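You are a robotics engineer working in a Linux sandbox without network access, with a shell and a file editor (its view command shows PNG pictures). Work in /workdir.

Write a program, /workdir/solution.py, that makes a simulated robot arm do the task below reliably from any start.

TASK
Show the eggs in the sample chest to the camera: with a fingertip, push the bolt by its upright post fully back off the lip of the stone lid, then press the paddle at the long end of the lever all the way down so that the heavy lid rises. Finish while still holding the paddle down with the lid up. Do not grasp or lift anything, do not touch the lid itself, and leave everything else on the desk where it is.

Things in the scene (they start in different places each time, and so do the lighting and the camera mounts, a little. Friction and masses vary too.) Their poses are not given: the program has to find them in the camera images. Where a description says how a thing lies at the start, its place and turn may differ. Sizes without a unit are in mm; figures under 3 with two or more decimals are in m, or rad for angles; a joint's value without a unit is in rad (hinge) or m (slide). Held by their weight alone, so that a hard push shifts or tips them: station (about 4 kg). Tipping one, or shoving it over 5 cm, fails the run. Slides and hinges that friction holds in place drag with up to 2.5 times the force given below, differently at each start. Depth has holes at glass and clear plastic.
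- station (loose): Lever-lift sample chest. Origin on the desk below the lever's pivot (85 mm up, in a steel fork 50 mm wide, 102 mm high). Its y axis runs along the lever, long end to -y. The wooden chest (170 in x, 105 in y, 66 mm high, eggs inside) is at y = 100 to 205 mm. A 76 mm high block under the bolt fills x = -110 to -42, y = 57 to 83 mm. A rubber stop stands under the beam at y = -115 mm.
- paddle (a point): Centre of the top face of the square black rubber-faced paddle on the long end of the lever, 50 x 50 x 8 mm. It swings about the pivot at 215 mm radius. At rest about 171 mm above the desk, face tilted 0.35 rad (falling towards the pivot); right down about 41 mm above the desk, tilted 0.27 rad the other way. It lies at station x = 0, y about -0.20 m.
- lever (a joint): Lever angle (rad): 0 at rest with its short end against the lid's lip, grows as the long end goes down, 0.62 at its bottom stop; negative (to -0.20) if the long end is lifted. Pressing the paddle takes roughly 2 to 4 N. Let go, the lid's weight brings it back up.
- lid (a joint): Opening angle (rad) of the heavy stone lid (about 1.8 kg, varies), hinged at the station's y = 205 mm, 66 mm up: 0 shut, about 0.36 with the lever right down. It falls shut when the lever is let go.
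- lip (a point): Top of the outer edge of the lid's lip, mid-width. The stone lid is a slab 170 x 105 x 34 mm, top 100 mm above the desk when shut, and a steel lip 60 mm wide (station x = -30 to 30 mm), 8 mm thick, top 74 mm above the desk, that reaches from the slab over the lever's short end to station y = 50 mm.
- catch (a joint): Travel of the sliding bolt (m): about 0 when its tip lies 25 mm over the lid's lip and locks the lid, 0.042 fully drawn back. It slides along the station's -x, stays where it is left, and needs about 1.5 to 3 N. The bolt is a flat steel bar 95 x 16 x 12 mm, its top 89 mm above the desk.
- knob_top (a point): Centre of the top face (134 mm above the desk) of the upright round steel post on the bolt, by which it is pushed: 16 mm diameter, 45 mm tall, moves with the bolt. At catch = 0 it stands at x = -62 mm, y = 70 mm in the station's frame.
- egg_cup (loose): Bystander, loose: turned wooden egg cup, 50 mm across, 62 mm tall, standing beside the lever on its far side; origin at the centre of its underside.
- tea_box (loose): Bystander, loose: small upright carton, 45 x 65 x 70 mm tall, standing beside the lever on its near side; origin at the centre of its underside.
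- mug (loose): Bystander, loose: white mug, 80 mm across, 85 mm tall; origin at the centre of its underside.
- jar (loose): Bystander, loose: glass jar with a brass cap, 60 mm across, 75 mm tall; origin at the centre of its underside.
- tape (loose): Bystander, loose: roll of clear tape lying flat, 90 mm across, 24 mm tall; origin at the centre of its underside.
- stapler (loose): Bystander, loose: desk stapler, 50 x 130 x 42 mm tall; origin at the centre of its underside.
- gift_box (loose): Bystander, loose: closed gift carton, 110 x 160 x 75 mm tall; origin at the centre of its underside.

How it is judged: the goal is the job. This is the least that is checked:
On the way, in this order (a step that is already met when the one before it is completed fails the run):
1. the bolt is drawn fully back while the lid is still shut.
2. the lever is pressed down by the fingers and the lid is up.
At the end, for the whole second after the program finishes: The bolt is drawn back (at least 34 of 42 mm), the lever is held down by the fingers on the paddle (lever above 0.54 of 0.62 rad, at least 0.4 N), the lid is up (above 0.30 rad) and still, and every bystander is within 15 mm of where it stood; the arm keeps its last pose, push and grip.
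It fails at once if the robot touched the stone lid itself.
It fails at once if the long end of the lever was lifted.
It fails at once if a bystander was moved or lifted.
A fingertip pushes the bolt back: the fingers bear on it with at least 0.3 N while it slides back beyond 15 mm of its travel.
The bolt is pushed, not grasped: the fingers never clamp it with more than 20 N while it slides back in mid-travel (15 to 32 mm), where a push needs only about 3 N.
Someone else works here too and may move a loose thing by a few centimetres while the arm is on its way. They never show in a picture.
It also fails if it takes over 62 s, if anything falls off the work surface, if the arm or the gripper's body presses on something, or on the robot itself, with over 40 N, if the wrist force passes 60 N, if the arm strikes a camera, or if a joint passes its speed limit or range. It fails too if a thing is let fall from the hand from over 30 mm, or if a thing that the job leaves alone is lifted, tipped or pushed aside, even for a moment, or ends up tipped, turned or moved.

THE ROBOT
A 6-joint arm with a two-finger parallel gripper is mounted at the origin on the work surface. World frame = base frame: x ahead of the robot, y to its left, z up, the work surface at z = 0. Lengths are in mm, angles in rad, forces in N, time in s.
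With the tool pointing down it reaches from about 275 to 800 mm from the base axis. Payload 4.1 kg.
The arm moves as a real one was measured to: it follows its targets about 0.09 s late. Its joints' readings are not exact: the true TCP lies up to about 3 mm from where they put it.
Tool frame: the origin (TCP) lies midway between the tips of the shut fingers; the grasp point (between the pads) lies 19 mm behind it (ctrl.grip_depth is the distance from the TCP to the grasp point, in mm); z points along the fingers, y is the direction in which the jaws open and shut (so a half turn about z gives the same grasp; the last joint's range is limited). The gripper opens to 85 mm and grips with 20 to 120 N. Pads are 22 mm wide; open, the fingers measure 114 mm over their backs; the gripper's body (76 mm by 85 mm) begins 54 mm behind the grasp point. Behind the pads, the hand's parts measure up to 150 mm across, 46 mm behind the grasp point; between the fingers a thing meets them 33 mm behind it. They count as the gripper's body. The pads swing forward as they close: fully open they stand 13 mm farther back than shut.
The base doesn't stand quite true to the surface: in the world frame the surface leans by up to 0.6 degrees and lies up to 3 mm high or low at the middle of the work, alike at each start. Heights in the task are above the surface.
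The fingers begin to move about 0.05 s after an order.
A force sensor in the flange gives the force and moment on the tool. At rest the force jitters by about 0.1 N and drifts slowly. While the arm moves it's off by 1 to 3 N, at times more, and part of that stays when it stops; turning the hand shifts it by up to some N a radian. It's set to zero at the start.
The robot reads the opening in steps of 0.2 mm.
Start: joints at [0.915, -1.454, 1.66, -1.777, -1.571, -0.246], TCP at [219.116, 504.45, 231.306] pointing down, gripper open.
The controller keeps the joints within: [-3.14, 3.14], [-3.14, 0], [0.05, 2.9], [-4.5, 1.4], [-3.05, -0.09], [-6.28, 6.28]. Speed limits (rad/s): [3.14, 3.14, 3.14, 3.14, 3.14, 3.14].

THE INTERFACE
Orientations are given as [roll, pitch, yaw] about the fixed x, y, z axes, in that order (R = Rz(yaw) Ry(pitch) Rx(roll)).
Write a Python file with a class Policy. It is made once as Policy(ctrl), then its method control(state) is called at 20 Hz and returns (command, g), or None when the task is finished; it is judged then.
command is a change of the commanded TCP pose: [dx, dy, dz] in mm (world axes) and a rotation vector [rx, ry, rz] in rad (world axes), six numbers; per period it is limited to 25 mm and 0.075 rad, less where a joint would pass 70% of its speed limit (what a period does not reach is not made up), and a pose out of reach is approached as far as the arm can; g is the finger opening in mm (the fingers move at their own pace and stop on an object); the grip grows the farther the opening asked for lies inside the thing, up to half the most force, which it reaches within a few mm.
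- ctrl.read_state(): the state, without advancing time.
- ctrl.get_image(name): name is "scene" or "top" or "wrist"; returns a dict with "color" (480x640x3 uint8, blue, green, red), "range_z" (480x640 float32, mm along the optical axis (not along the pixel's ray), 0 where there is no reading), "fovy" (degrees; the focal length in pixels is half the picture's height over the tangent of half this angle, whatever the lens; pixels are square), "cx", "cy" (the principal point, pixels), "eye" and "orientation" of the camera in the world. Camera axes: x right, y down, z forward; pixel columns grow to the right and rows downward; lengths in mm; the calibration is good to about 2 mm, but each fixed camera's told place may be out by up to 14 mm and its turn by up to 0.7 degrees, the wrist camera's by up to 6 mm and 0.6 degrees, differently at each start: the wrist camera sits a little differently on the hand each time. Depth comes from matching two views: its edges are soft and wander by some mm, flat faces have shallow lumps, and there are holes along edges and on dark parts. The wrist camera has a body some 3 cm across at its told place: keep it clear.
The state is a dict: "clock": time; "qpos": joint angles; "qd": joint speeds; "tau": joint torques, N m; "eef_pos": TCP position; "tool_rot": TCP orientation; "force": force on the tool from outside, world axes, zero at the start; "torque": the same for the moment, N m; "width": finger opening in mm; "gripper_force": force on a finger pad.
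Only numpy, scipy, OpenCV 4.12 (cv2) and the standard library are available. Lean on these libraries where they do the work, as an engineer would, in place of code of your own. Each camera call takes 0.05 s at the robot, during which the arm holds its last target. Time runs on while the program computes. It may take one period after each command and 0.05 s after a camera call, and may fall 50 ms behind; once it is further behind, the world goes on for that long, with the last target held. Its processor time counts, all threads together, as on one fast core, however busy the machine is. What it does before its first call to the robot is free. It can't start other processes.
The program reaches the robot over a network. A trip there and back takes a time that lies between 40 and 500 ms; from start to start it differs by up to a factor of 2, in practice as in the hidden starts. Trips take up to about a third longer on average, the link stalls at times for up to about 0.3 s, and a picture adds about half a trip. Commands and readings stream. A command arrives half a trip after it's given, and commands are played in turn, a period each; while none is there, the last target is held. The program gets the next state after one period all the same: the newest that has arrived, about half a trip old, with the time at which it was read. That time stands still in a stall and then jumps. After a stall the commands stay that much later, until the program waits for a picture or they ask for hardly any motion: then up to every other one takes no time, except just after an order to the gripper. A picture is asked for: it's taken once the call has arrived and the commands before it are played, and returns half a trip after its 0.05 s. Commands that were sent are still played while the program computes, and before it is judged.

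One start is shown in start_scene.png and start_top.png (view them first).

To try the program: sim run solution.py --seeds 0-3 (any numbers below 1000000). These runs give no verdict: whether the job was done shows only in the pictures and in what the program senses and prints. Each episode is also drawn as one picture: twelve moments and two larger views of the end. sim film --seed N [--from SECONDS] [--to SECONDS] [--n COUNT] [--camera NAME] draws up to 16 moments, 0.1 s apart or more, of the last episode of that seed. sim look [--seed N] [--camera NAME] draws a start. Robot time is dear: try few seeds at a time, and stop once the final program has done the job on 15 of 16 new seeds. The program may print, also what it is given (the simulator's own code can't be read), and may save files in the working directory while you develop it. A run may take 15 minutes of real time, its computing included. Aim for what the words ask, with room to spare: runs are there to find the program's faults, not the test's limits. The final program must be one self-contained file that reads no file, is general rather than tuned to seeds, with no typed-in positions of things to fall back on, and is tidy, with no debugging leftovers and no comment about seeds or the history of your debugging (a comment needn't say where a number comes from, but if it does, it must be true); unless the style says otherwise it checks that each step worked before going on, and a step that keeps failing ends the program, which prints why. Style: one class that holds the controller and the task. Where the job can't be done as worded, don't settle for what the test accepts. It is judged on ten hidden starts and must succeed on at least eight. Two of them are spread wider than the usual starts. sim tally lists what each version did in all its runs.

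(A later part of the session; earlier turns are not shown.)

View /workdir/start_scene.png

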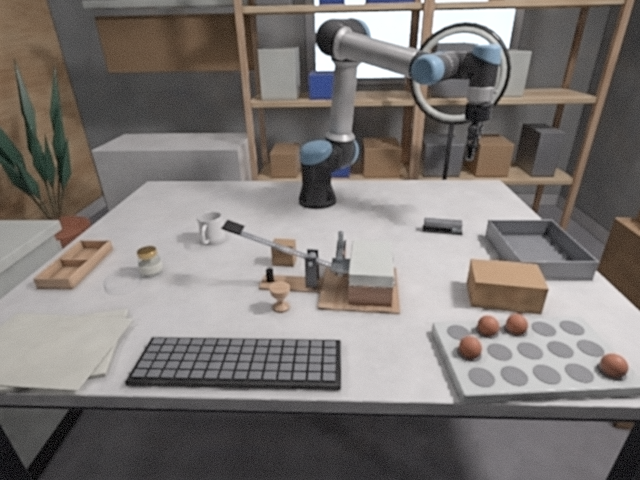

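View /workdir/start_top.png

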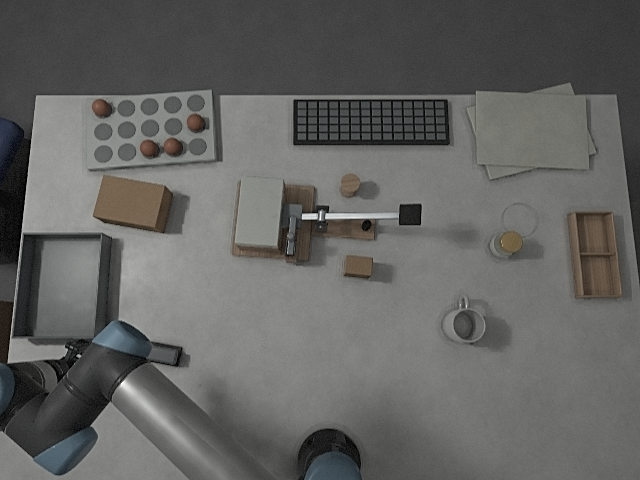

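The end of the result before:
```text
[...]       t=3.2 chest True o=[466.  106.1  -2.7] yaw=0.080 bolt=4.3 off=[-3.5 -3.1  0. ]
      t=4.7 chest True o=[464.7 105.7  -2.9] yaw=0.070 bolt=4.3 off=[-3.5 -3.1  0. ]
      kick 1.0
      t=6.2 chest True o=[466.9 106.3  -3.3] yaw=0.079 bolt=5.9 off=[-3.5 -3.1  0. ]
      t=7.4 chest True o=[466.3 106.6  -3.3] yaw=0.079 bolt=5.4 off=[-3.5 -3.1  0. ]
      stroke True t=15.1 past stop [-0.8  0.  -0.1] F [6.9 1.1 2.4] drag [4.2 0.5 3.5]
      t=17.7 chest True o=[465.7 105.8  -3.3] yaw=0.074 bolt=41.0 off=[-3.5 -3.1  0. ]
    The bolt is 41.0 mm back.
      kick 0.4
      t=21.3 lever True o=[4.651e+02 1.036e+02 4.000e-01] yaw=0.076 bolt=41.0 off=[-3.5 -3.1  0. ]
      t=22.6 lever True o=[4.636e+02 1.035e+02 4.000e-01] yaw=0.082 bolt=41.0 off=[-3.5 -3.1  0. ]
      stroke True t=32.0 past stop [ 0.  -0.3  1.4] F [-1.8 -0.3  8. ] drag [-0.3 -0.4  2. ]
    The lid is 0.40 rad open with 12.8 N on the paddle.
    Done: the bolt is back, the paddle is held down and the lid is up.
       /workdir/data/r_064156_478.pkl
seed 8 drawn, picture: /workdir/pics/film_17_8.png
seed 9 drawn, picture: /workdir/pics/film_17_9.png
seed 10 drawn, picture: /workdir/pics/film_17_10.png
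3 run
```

```bash
cd /workdir; sed -n 1,150p solution.py; sed -n '/- motion/,$p' solution.py; sim film --seed 9 --from 9 --to 18 --n 6 --camera wrist
```

```text
"""Open the lever-lift sample chest: push its bolt back, then hold its paddle down.

The station is found roughly with a fixed camera, and measured again with the wrist
camera just before each touch. All work is done with the tips of the shut fingers,
pointing down. Both strokes end at a stop that is felt with the force sensor.
Units: mm, rad, N, s.
"""
import cv2
import numpy as np
from scipy.spatial.transform import Rotation

PERIOD = 0.05
ATTEMPTS = 3
CREEP_SPEED = 2.0           # near a stop: slow enough for the link's delay
BLOCKED_FORCE = 15.0

# The station, in its own frame.
LID_SIZE = np.array([105.0, 170.0])
LID_Y, LID_TOP = 152.5, 100.0
LID_UP = 0.22               # least slope that counts as up: the fixed cameras read it coarsely
POST_X, POST_Y, POST_TOP, POST_RADIUS = -62.0, 70.0, 134.0, 8.0
BOLT_TRAVEL = 42.0
PIVOT_Z = 85.0
LEVER_ARM, LEVER_TILT, LEVER_TRAVEL = 215.0, 0.35, 0.62
PADDLE_SIZE = 50.0
PADDLE_RISE = 13.3          # of its face above the lever's axis

# The shut fingers.
TIP_HALF_WIDTH = 11.0       # along tool x
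TIP_HALF_DEPTH = 12.5       # along tool y

# Fingertip places in the station's frame.
PUSH_Z = 118.0              # on the post, and above the lid and the fork
PUSH_SLOPE = 0.17           # the finger slides down the post, pressing the station onto the desk
CLEAR_Z = 235.0             # above everything on the desk
WIDE_VIEW = np.array([-20.0, 90.0, 260.0])
BOLT_VIEW = np.array([-28.0, 78.0, 170.0])
PADDLE_VIEW = np.array([0.0, -218.0, CLEAR_Z])


class Policy:
    def __init__(self, ctrl):
        self.ctrl = ctrl
        self.state = None
        self.target = None                  # commanded TCP position
        self.target_yaw = None
        self.origin = None                  # the station's frame in the world
        self.yaw = None
        self.tip_offset = np.zeros(3)       # where the wrist camera sees the TCP, tool axes
        self.bolt = None                    # travel of the bolt as last seen
        self.steps = self._task()
        cv2.setNumThreads(1)

    def control(self, state):
        self.state = state
        try:
            command = next(self.steps, None)
        except RuntimeError as error:
            print(f"Stopped: {error}.")
            return None
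        return None if command is None else (command, 0.0)

    # ---------------------------------------------------------------- the task

    def _task(self):
        self.target = np.array(self.state["eef_pos"], float)
        self.target_yaw = self.state["tool_rot"][2]
        yield from self._retry("finding the station", self._find_station)
        yield from self._retry("drawing the bolt", self._draw_bolt)
        yield from self._retry("pressing the paddle", self._press_paddle)
        print("Done: the bolt is back, the paddle is held down and the lid is up.")

    def _retry(self, name, step):
        for attempt in range(ATTEMPTS):
            try:
                if attempt and self.origin is not None:
                    yield from self._find_station()
                yield from step()
                return
            except RuntimeError as error:
                print(f"Attempt {attempt + 1} at {name} failed: {error}.")
                yield from self._rise(60.0)
        raise RuntimeError(f"{name} failed {ATTEMPTS} times")

    def _find_station(self):
        if not (self._spot_station("top") or self._spot_station("scene")):
            raise RuntimeError("neither fixed camera shows the lid with its lever")
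        yield from self._move(self._world(WIDE_VIEW), 300.0, turn=True)
        self._calibrate_wrist_camera()
        yield from self._look(WIDE_VIEW, self._measure_chest, 40.0)

    def _draw_bolt(self):
        def tip(travel):
            x = POST_X + POST_RADIUS + TIP_HALF_DEPTH - travel
            return self._world([x, POST_Y, PUSH_Z - PUSH_SLOPE * travel])

        yield from self._look(BOLT_VIEW, self._measure_chest, 6.0)
        start = self.bolt - 12.0
        yield from self._move(np.r_[tip(start)[:2], self.target[2] - 20.0], 100.0)
        yield from self._move(tip(start), 50.0, force_limit=8.0)
        yield from self._stroke(tip, start, BOLT_TRAVEL, speed=20.0, window=4.0, rise=2.5)
        yield from self._move(tip(BOLT_TRAVEL - 12.0), 50.0)
        yield from self._move(np.r_[self.target[:2], self._world(BOLT_VIEW)[2]], 150.0)
        yield from self._look(BOLT_VIEW, self._measure_chest, 20.0)
        if self.bolt < BOLT_TRAVEL - 4.0:
            raise RuntimeError(f"the bolt is only {self.bolt:.0f} mm back")
        print(f"The bolt is {self.bolt:.1f} mm back.")

    def _press_paddle(self):
        def tip(arc):
            angle = arc / LEVER_ARM
            corner = TIP_HALF_WIDTH * abs(np.sin(LEVER_TILT - angle))   # the tip meets the slope with an edge
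            return self._world(self._paddle(angle) + [0.0, 0.0, corner])

        yield from self._rise(200.0)
        yield from self._look(PADDLE_VIEW, self._measure_lever, 10.0)
        start = -15.0
        yield from self._move(tip(start), 100.0, force_limit=8.0)
        unloaded = self.state["force"][2]
        if not (yield from self._stroke(tip, start, LEVER_TRAVEL * LEVER_ARM, speed=40.0, window=9.0, rise=5.0)):
            raise RuntimeError("the lever's bottom stop was not felt")
        for _ in range(10):
            yield np.zeros(6)
        angle, press = self._lid_angle(), self.state["force"][2] - unloaded
        if angle < LID_UP or press < 2.0:
            raise RuntimeError(f"the lid is {angle:.2f} rad open with {press:.1f} N on the paddle")
        print(f"The lid is {angle:.2f} rad open with {press:.1f} N on the paddle.")

    def _look(self, view, measure, tolerance):
        """Measure the station from a viewpoint; look again if it is not where it was expected."""
        for _ in range(4):
            yield from self._move(self._world(view), 250.0, turn=True)
            if measure() and np.linalg.norm(self._world(view) - self.target) < tolerance:
                return
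        raise RuntimeError("the wrist camera gives no steady view of the station")

    # ---------------------------------------------------------------- geometry

    def _world(self, point):
        return self.origin + Rotation.from_euler("z", self.yaw).apply(point)

    def _local(self, points):
        return self._rotate(Rotation.from_euler("z", -self.yaw), points - self.origin)

    @staticmethod
    def _rotate(rotation, points):
        # einsum stays on one thread; a matrix product's idle threads would cost processor time.
        return np.einsum("ij,nj->ni", rotation.as_matrix(), points)

    def _place_station(self, local, world, y_axis):
    # ------------------------------------------------------------------ motion

    def _step_to(self, position, turn=0.0):
        command = np.r_[position - self.target, 0.0, 0.0, turn]
        self.target = np.array(position)
        self.target_yaw += turn
        return command

    def _lag(self):
        return np.linalg.norm(self.state["eef_pos"] - self.target)

    def _settle(self):
        """Hold the target until the readings show the arm at rest there."""
        deadline = self.state["clock"] + 3.0
        while self._lag() > 0.5 or np.abs(self.state["qd"]).max() > 0.008:
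            if self.state["clock"] > deadline:
                self.target = np.array(self.state["eef_pos"], float)
                self.target_yaw = self.state["tool_rot"][2]
                raise RuntimeError("the arm did not reach its target")
            yield np.zeros(6)

    def _move(self, goal, speed, turn=False, force_limit=20.0):
        """A smooth straight move through free space, optionally squaring the hand to the station."""
        start, force = self.target, np.array(self.state["force"])
        angle = (self.yaw + np.pi / 2 - self.target_yaw + np.pi) % (2 * np.pi) - np.pi if turn else 0.0
        if np.linalg.norm(goal - start) < 0.1 and abs(angle) < 0.001:
            return
        duration = np.pi / 2 * max(np.linalg.norm(goal - start) / speed, abs(angle) / 0.9, 0.25)
        shares = (1 - np.cos(np.linspace(0.0, np.pi, int(duration / PERIOD) + 2))) / 2
        for share, gain in zip(shares[1:], np.diff(shares)):
            if np.linalg.norm(self.state["force"] - force) > force_limit:
                raise RuntimeError("the hand met something on its way")
            yield self._step_to(start + share * (goal - start), gain * angle)
        yield from self._settle()

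    def _rise(self, speed):
        if self.target[2] < CLEAR_Z - 10.0:
            yield from self._move(np.r_[self.target[:2], CLEAR_Z], speed, force_limit=np.inf)

    def _stroke(self, path, start, stop, speed, window, rise):
        """Push along a path, creep from `window` before the expected stop, and halt where
        the force rises by `rise` over the running drag. True if such a stop was felt."""
        zero = np.array(self.state["force"])
        place, clock, pushes = start, None, []
        while place < stop + 1.5 * window:
            backward = path(place) - path(place + 1.0)
            push = (self.state["force"] - zero) @ backward / np.linalg.norm(backward)
            if place < stop - window or not pushes:
                pushes.append(push)
                if push > BLOCKED_FORCE:
                    raise RuntimeError("the stroke is blocked early")
            elif push > min(np.median(pushes[-12:]) + rise, BLOCKED_FORCE):
                return True
            if self.state["clock"] != clock:        # no advance on a stale force reading
                place += PERIOD * np.clip(5.0 * (stop - window - place), CREEP_SPEED, speed)
            clock = self.state["clock"]
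            yield self._step_to(path(place))
        return False
picture: /workdir/pics/part_2_9.png
```

View /workdir/pics/part_2_9.png

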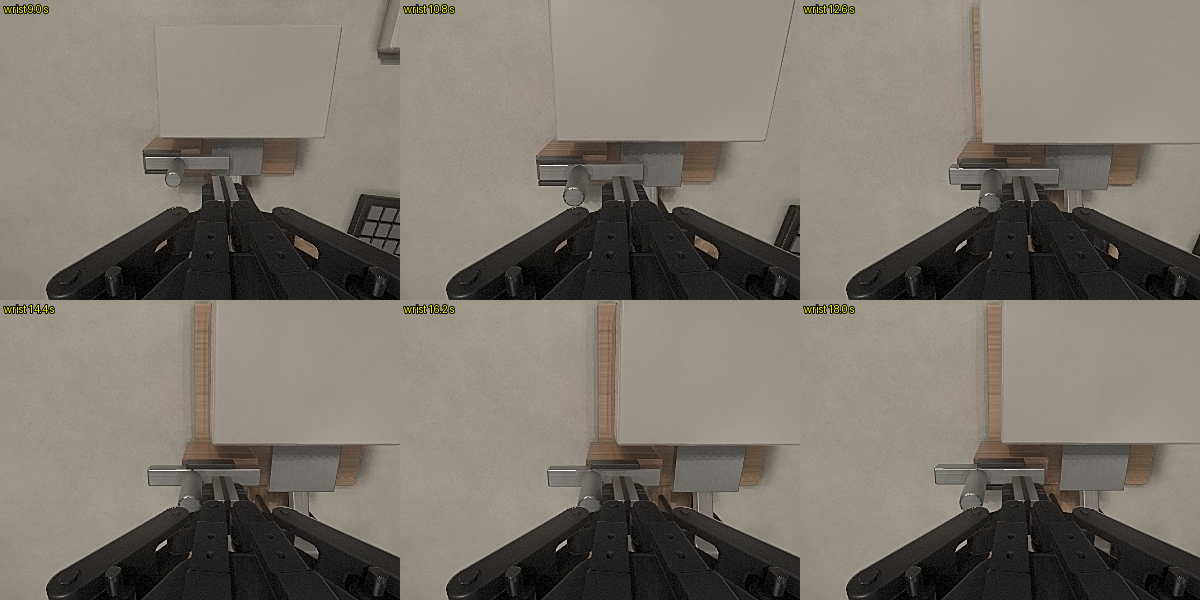

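```bash
cd /workdir; python3 - <<'E'
s=open('solution.py').read()
def rep(a,b):
    global s
    assert s.count(a)==1,a
    s=s.replace(a,b)
rep('if attempt and self.origin is not None:','if attempt and step != self._find_station:')
rep('''    def _lag(self):
        return np.linalg.norm(self.state["eef_pos"] - self.target)
''','''    def _arrived(self):
        return (np.linalg.norm(self.state["eef_pos"] - self.target) < 0.5
                and np.abs(self.state["qd"]).max() < 0.008
                and self.state["width"] < 1.0)
''')
rep('while self._lag() > 0.5 or np.abs(self.state["qd"]).max() > 0.008:','while not self._arrived():')
rep('the arm at rest there."""','the arm at rest there, fingers shut."""')
rep('# Fingertip places in the station\'s frame.','# Fingertip places: heights above the desk, viewpoints in the station\'s frame.')
open('solution.py','w').write(s)
E
sim run solution.py --seeds 100-107
```

```text
seed 100: ran (31.75 s, 0.33 s of it while the program computed)
  peaks (forces smoothed over 0.04 s; joint_speed as a share of its limit): {'wrist_N': 9.89, 'joint_speed': 0.25}
  printed:
    The bolt is 42.4 mm back.
    The lid is 0.39 rad open with 9.2 N on the paddle.
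    Done: the bolt is back, the paddle is held down and the lid is up.
seed 101: ran (33.97 s, 1.92 s of it while the program computed)
  peaks (forces smoothed over 0.04 s; joint_speed as a share of its limit): {'wrist_N': 10.59, 'joint_speed': 0.27}
  printed:
    The bolt is 42.4 mm back.
    The lid is 0.42 rad open with 9.7 N on the paddle.
    Done: the bolt is back, the paddle is held down and the lid is up.
seed 102: ran (32.41 s, 0.44 s of it while the program computed)
  peaks (forces smoothed over 0.04 s; joint_speed as a share of its limit): {'wrist_N': 14.25, 'joint_speed': 0.27}
  printed:
    The bolt is 41.3 mm back.
    The lid is 0.37 rad open with 13.5 N on the paddle.
    Done: the bolt is back, the paddle is held down and the lid is up.
seed 103: ran (36.44 s, 3.19 s of it while the program computed)
  peaks (forces smoothed over 0.04 s; joint_speed as a share of its limit): {'wrist_N': 11.62, 'joint_speed': 0.2}
  printed:
    The bolt is 42.0 mm back.
    The lid is 0.40 rad open with 11.4 N on the paddle.
    Done: the bolt is back, the paddle is held down and the lid is up.
seed 104: ran (32.49 s, 0.4 s of it while the program computed)
  peaks (forces smoothed over 0.04 s; joint_speed as a share of its limit): {'wrist_N': 13.55, 'joint_speed': 0.2}
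  printed:
    The bolt is 41.2 mm back.
    The lid is 0.42 rad open with 12.4 N on the paddle.
    Done: the bolt is back, the paddle is held down and the lid is up.
seed 105: ran (33.36 s, 0.42 s of it while the program computed)
  peaks (forces smoothed over 0.04 s; joint_speed as a share of its limit): {'wrist_N': 12.9, 'joint_speed': 0.28}
  printed:
    The bolt is 41.5 mm back.
    The lid is 0.32 rad open with 11.9 N on the paddle.
    Done: the bolt is back, the paddle is held down and the lid is up.
seed 106: ran (33.12 s, 0.57 s of it while the program computed)
  peaks (forces smoothed over 0.04 s; joint_speed as a share of its limit): {'wrist_N': 10.46, 'joint_speed': 0.33}
  printed:
    The bolt is 40.1 mm back.
    The lid is 0.41 rad open with 10.4 N on the paddle.
    Done: the bolt is back, the paddle is held down and the lid is up.
seed 107: ran (30.87 s, 0.66 s of it while the program computed)
  peaks (forces smoothed over 0.04 s; joint_speed as a share of its limit): {'wrist_N': 12.53, 'joint_speed': 0.46}
  printed:
    The bolt is 40.7 mm back.
    The lid is 0.36 rad open with 10.3 N on the paddle.
    Done: the bolt is back, the paddle is held down and the lid is up.
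seed 100 drawn, picture: /workdir/pics/film_25_100.png
seed 101 drawn, picture: /workdir/pics/film_25_101.png
seed 102 drawn, picture: /workdir/pics/film_25_102.png
seed 103 drawn, picture: /workdir/pics/film_25_103.png
seed 104 drawn, picture: /workdir/pics/film_25_104.png
seed 105 drawn, picture: /workdir/pics/film_25_105.png
seed 106 drawn, picture: /workdir/pics/film_25_106.png
seed 107 drawn, picture: /workdir/pics/film_25_107.png
8 run
```

```bash
cd /workdir; sim run solution.py --seeds 108-115 | grep -v "Done:\|printed"; sim tally
for s in $(seq 100 115); do sim film --seed $s --from 0 --to 61 --n 2 --camera top; done > films.txt; cat films.txt | head -3
```

```text
seed 108: ran (30.68 s, 0.85 s of it while the program computed)
  peaks (forces smoothed over 0.04 s; joint_speed as a share of its limit): {'wrist_N': 11.42, 'joint_speed': 0.26}
    The bolt is 42.0 mm back.
    The lid is 0.38 rad open with 11.1 N on the paddle.
seed 109: ran (33.89 s, 0.8 s of it while the program computed)
  peaks (forces smoothed over 0.04 s; joint_speed as a share of its limit): {'wrist_N': 12.81, 'joint_speed': 0.29}
    The bolt is 41.9 mm back.
    The lid is 0.40 rad open with 12.6 N on the paddle.
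seed 110: ran (37.21 s, 0.91 s of it while the program computed)
  peaks (forces smoothed over 0.04 s; joint_speed as a share of its limit): {'wrist_N': 12.07, 'joint_speed': 0.27}
    The bolt is 42.1 mm back.
    The lid is 0.37 rad open with 11.1 N on the paddle.
seed 111: ran (35.68 s, 1.06 s of it while the program computed)
  peaks (forces smoothed over 0.04 s; joint_speed as a share of its limit): {'wrist_N': 10.24, 'joint_speed': 0.28}
    The bolt is 41.3 mm back.
    The lid is 0.39 rad open with 10.1 N on the paddle.
seed 112: ran (32.03 s, 0.23 s of it while the program computed)
  peaks (forces smoothed over 0.04 s; joint_speed as a share of its limit): {'wrist_N': 10.5, 'joint_speed': 0.24}
    The bolt is 42.4 mm back.
    The lid is 0.34 rad open with 9.8 N on the paddle.
seed 113: ran (31.26 s, 0.21 s of it while the program computed)
  peaks (forces smoothed over 0.04 s; joint_speed as a share of its limit): {'wrist_N': 12.17, 'joint_speed': 0.26}
    The bolt is 41.3 mm back.
    The lid is 0.30 rad open with 11.0 N on the paddle.
seed 114: ran (30.25 s, 1.11 s of it while the program computed)
  peaks (forces smoothed over 0.04 s; joint_speed as a share of its limit): {'wrist_N': 10.42, 'joint_speed': 0.32}
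    The bolt is 41.6 mm back.
    The lid is 0.33 rad open with 9.8 N on the paddle.
seed 115: ran (29.72 s, 1.12 s of it while the program computed)
  peaks (forces smoothed over 0.04 s; joint_speed as a share of its limit): {'wrist_N': 12.8, 'joint_speed': 0.18}
    The bolt is 41.7 mm back.
    The lid is 0.37 rad open with 12.3 N on the paddle.
seed 108 drawn, picture: /workdir/pics/film_33_108.png
seed 109 drawn, picture: /workdir/pics/film_33_109.png
seed 110 drawn, picture: /workdir/pics/film_33_110.png
seed 111 drawn, picture: /workdir/pics/film_33_111.png
seed 112 drawn, picture: /workdir/pics/film_33_112.png
seed 113 drawn, picture: /workdir/pics/film_33_113.png
seed 114 drawn, picture: /workdir/pics/film_33_114.png
seed 115 drawn, picture: /workdir/pics/film_33_115.png
8 run
version 1, probe.py: 3 runs, on seeds 0-2; peak wrist force 0 N, highest fall 0 mm, largest shift of a thing to be left alone 0 mm
version 2, probe2.py: 3 runs, on seeds 0-2; peak wrist force 1 N, highest fall 0 mm, largest shift of a thing to be left alone 0 mm
version 3, dbg.py: 2 runs, on seeds 0-1; peak wrist force 16 N, highest fall 0 mm, largest shift of a thing to be left alone 0 mm
version 4, dbg.py: 2 runs, on seeds 2-3; peak wrist force 16 N, highest fall 0 mm, largest shift of a thing to be left alone 0 mm
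version 5, dbg.py: 4 runs, on seeds 4-7; peak wrist force 14 N, highest fall 0 mm, largest shift of a thing to be left alone 0 mm
version 6, dist.py: 3 runs, on seeds 8-10; peak wrist force 14 N, highest fall 0 mm, largest shift of a thing to be left alone 0 mm
version 7, solution.py as it stands: 16 runs, on seeds 100-115; peak wrist force 14 N, highest fall 0 mm, largest shift of a thing to be left alone 0 mm
picture: /workdir/pics/part_3_100.png
picture: /workdir/pics/part_4_101.png
picture: /workdir/pics/part_5_102.png
```

```bash
cd /workdir; python3 - <<'E'
import cv2,glob,numpy as np
t=[]
for s in range(100,116):
    im=cv2.imread(glob.glob(f'pics/film_*_{s}.png')[0])
    w=cv2.resize(im[675:,:600][150:400,180:480],(200,250));top=cv2.resize(im[675:,600:][80:330,110:460],(350,250))
    x=np.hstack([w,top]);cv2.putText(x,str(s),(5,20),0,.7,(0,255,255),2);t.append(x)
cv2.imwrite('m.png',np.vstack([np.hstack(t[i:i+4]) for i in range(0,16,4)]))
E
```

View /workdir/m.png

View /workdir/pics/film_33_113.png

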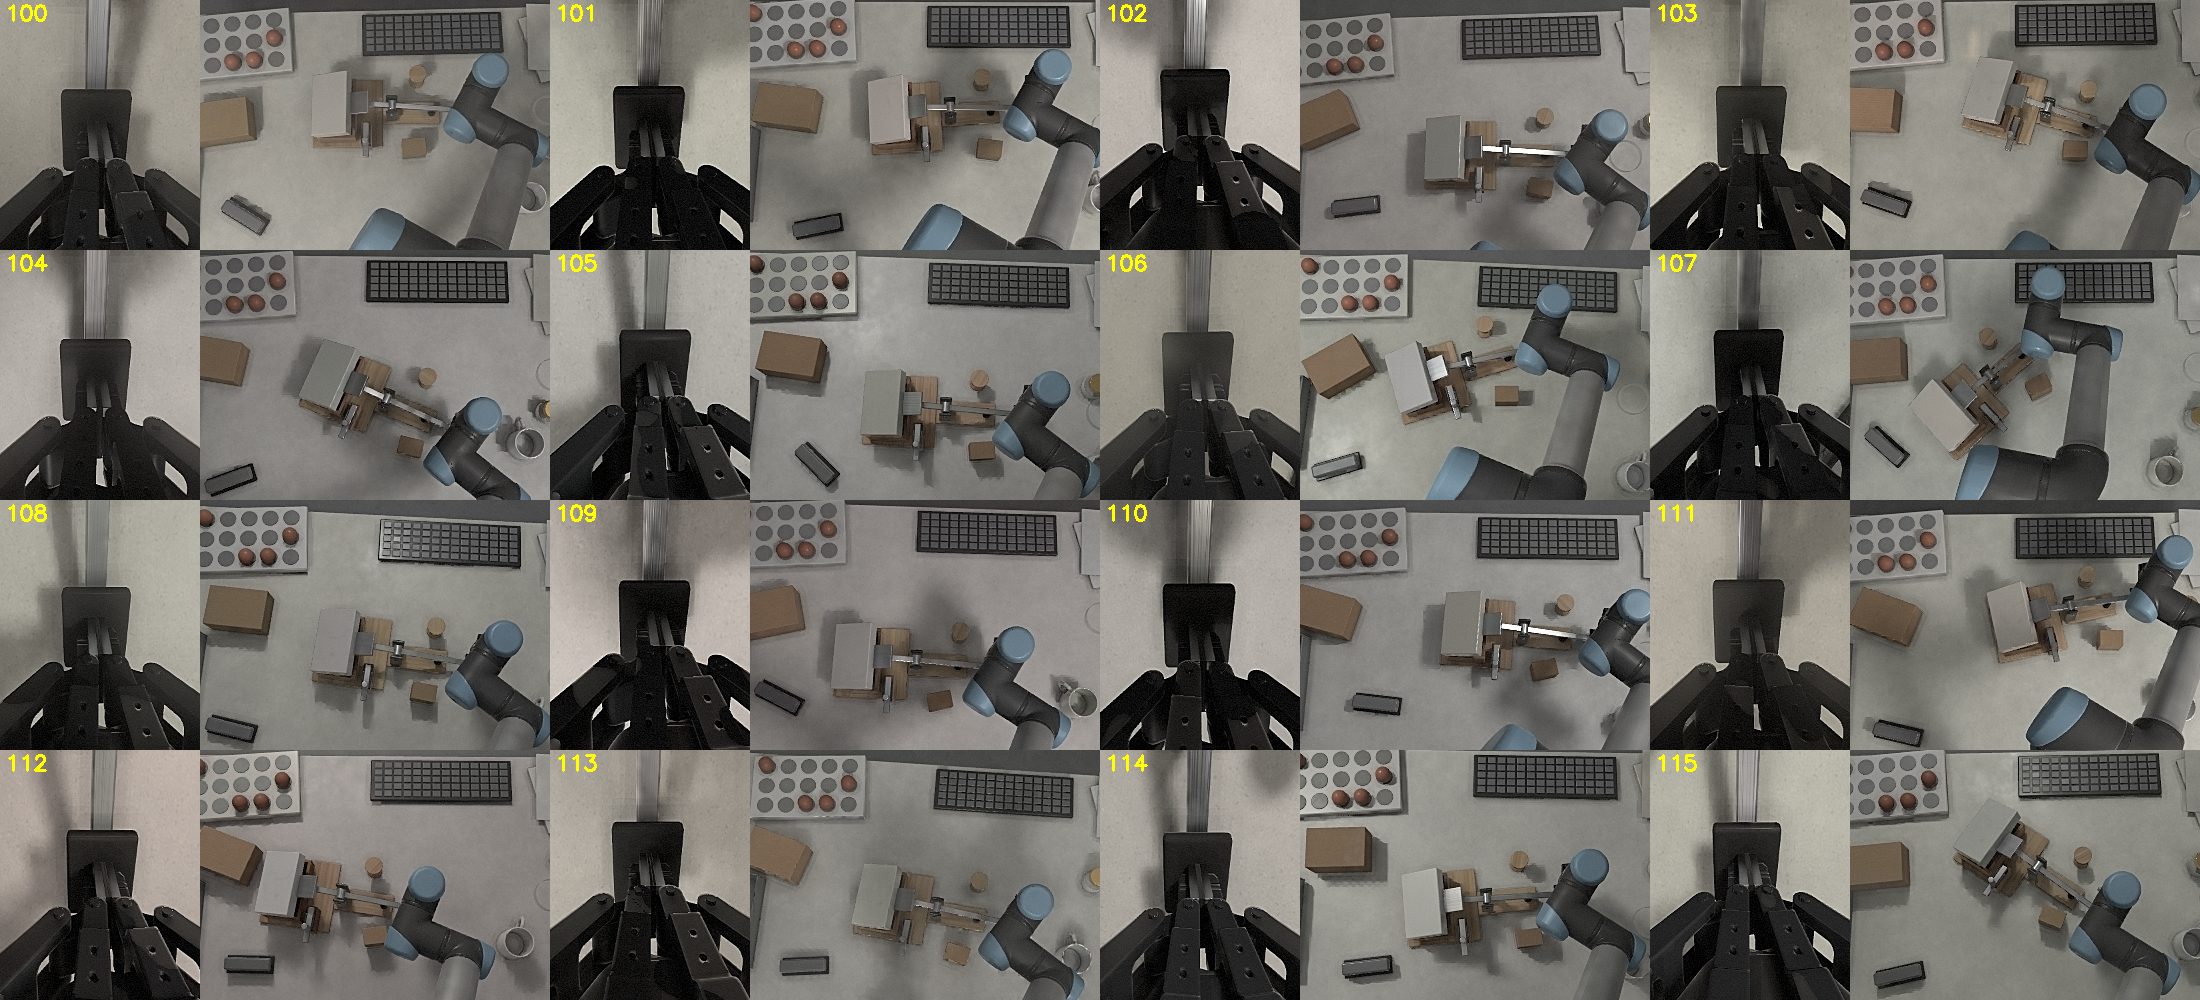

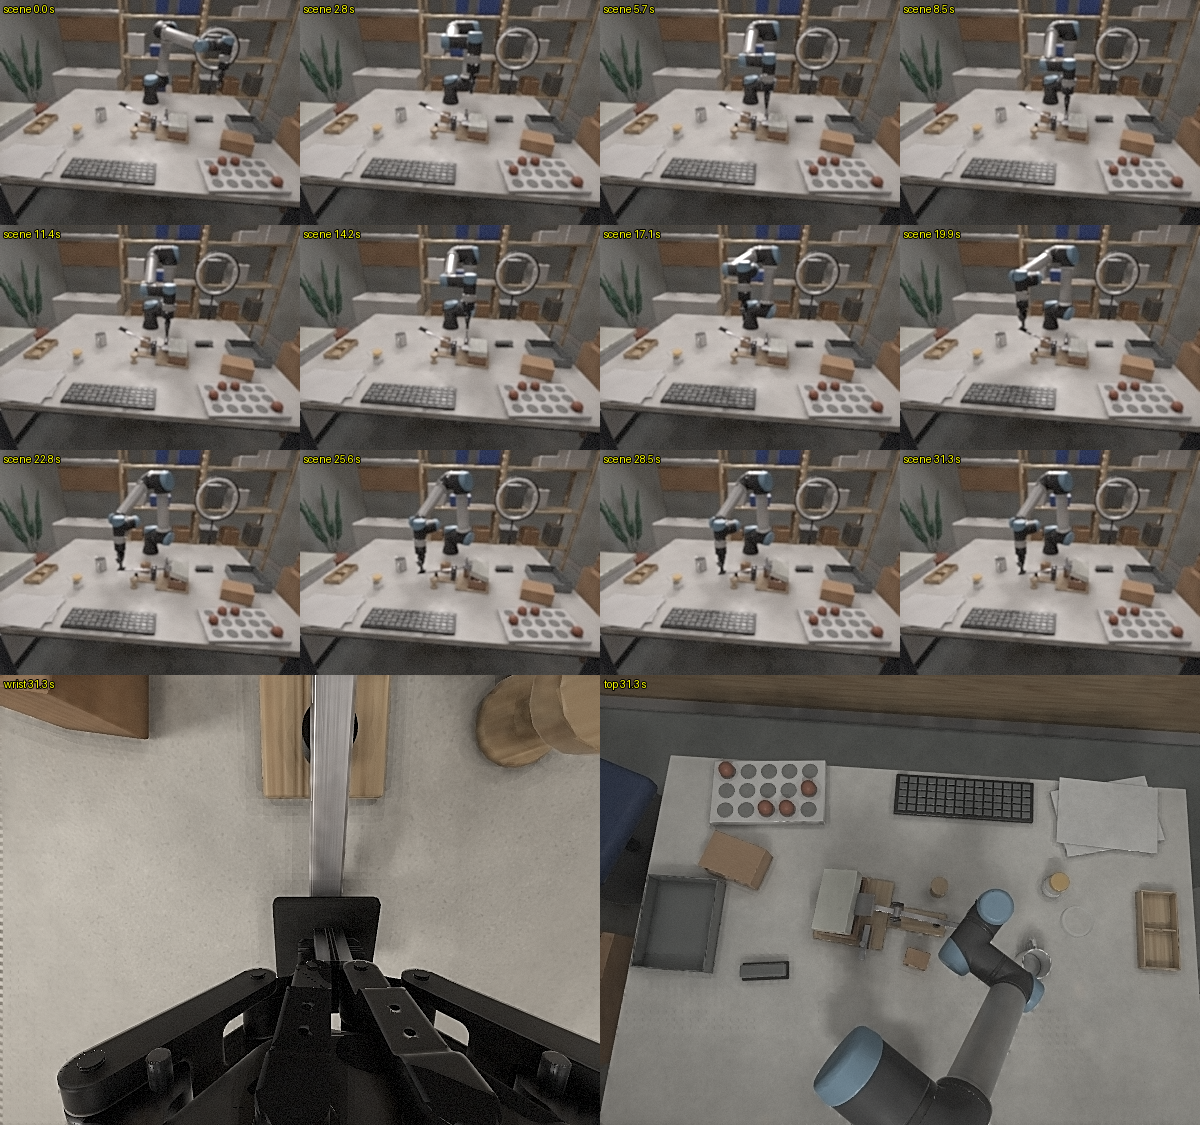

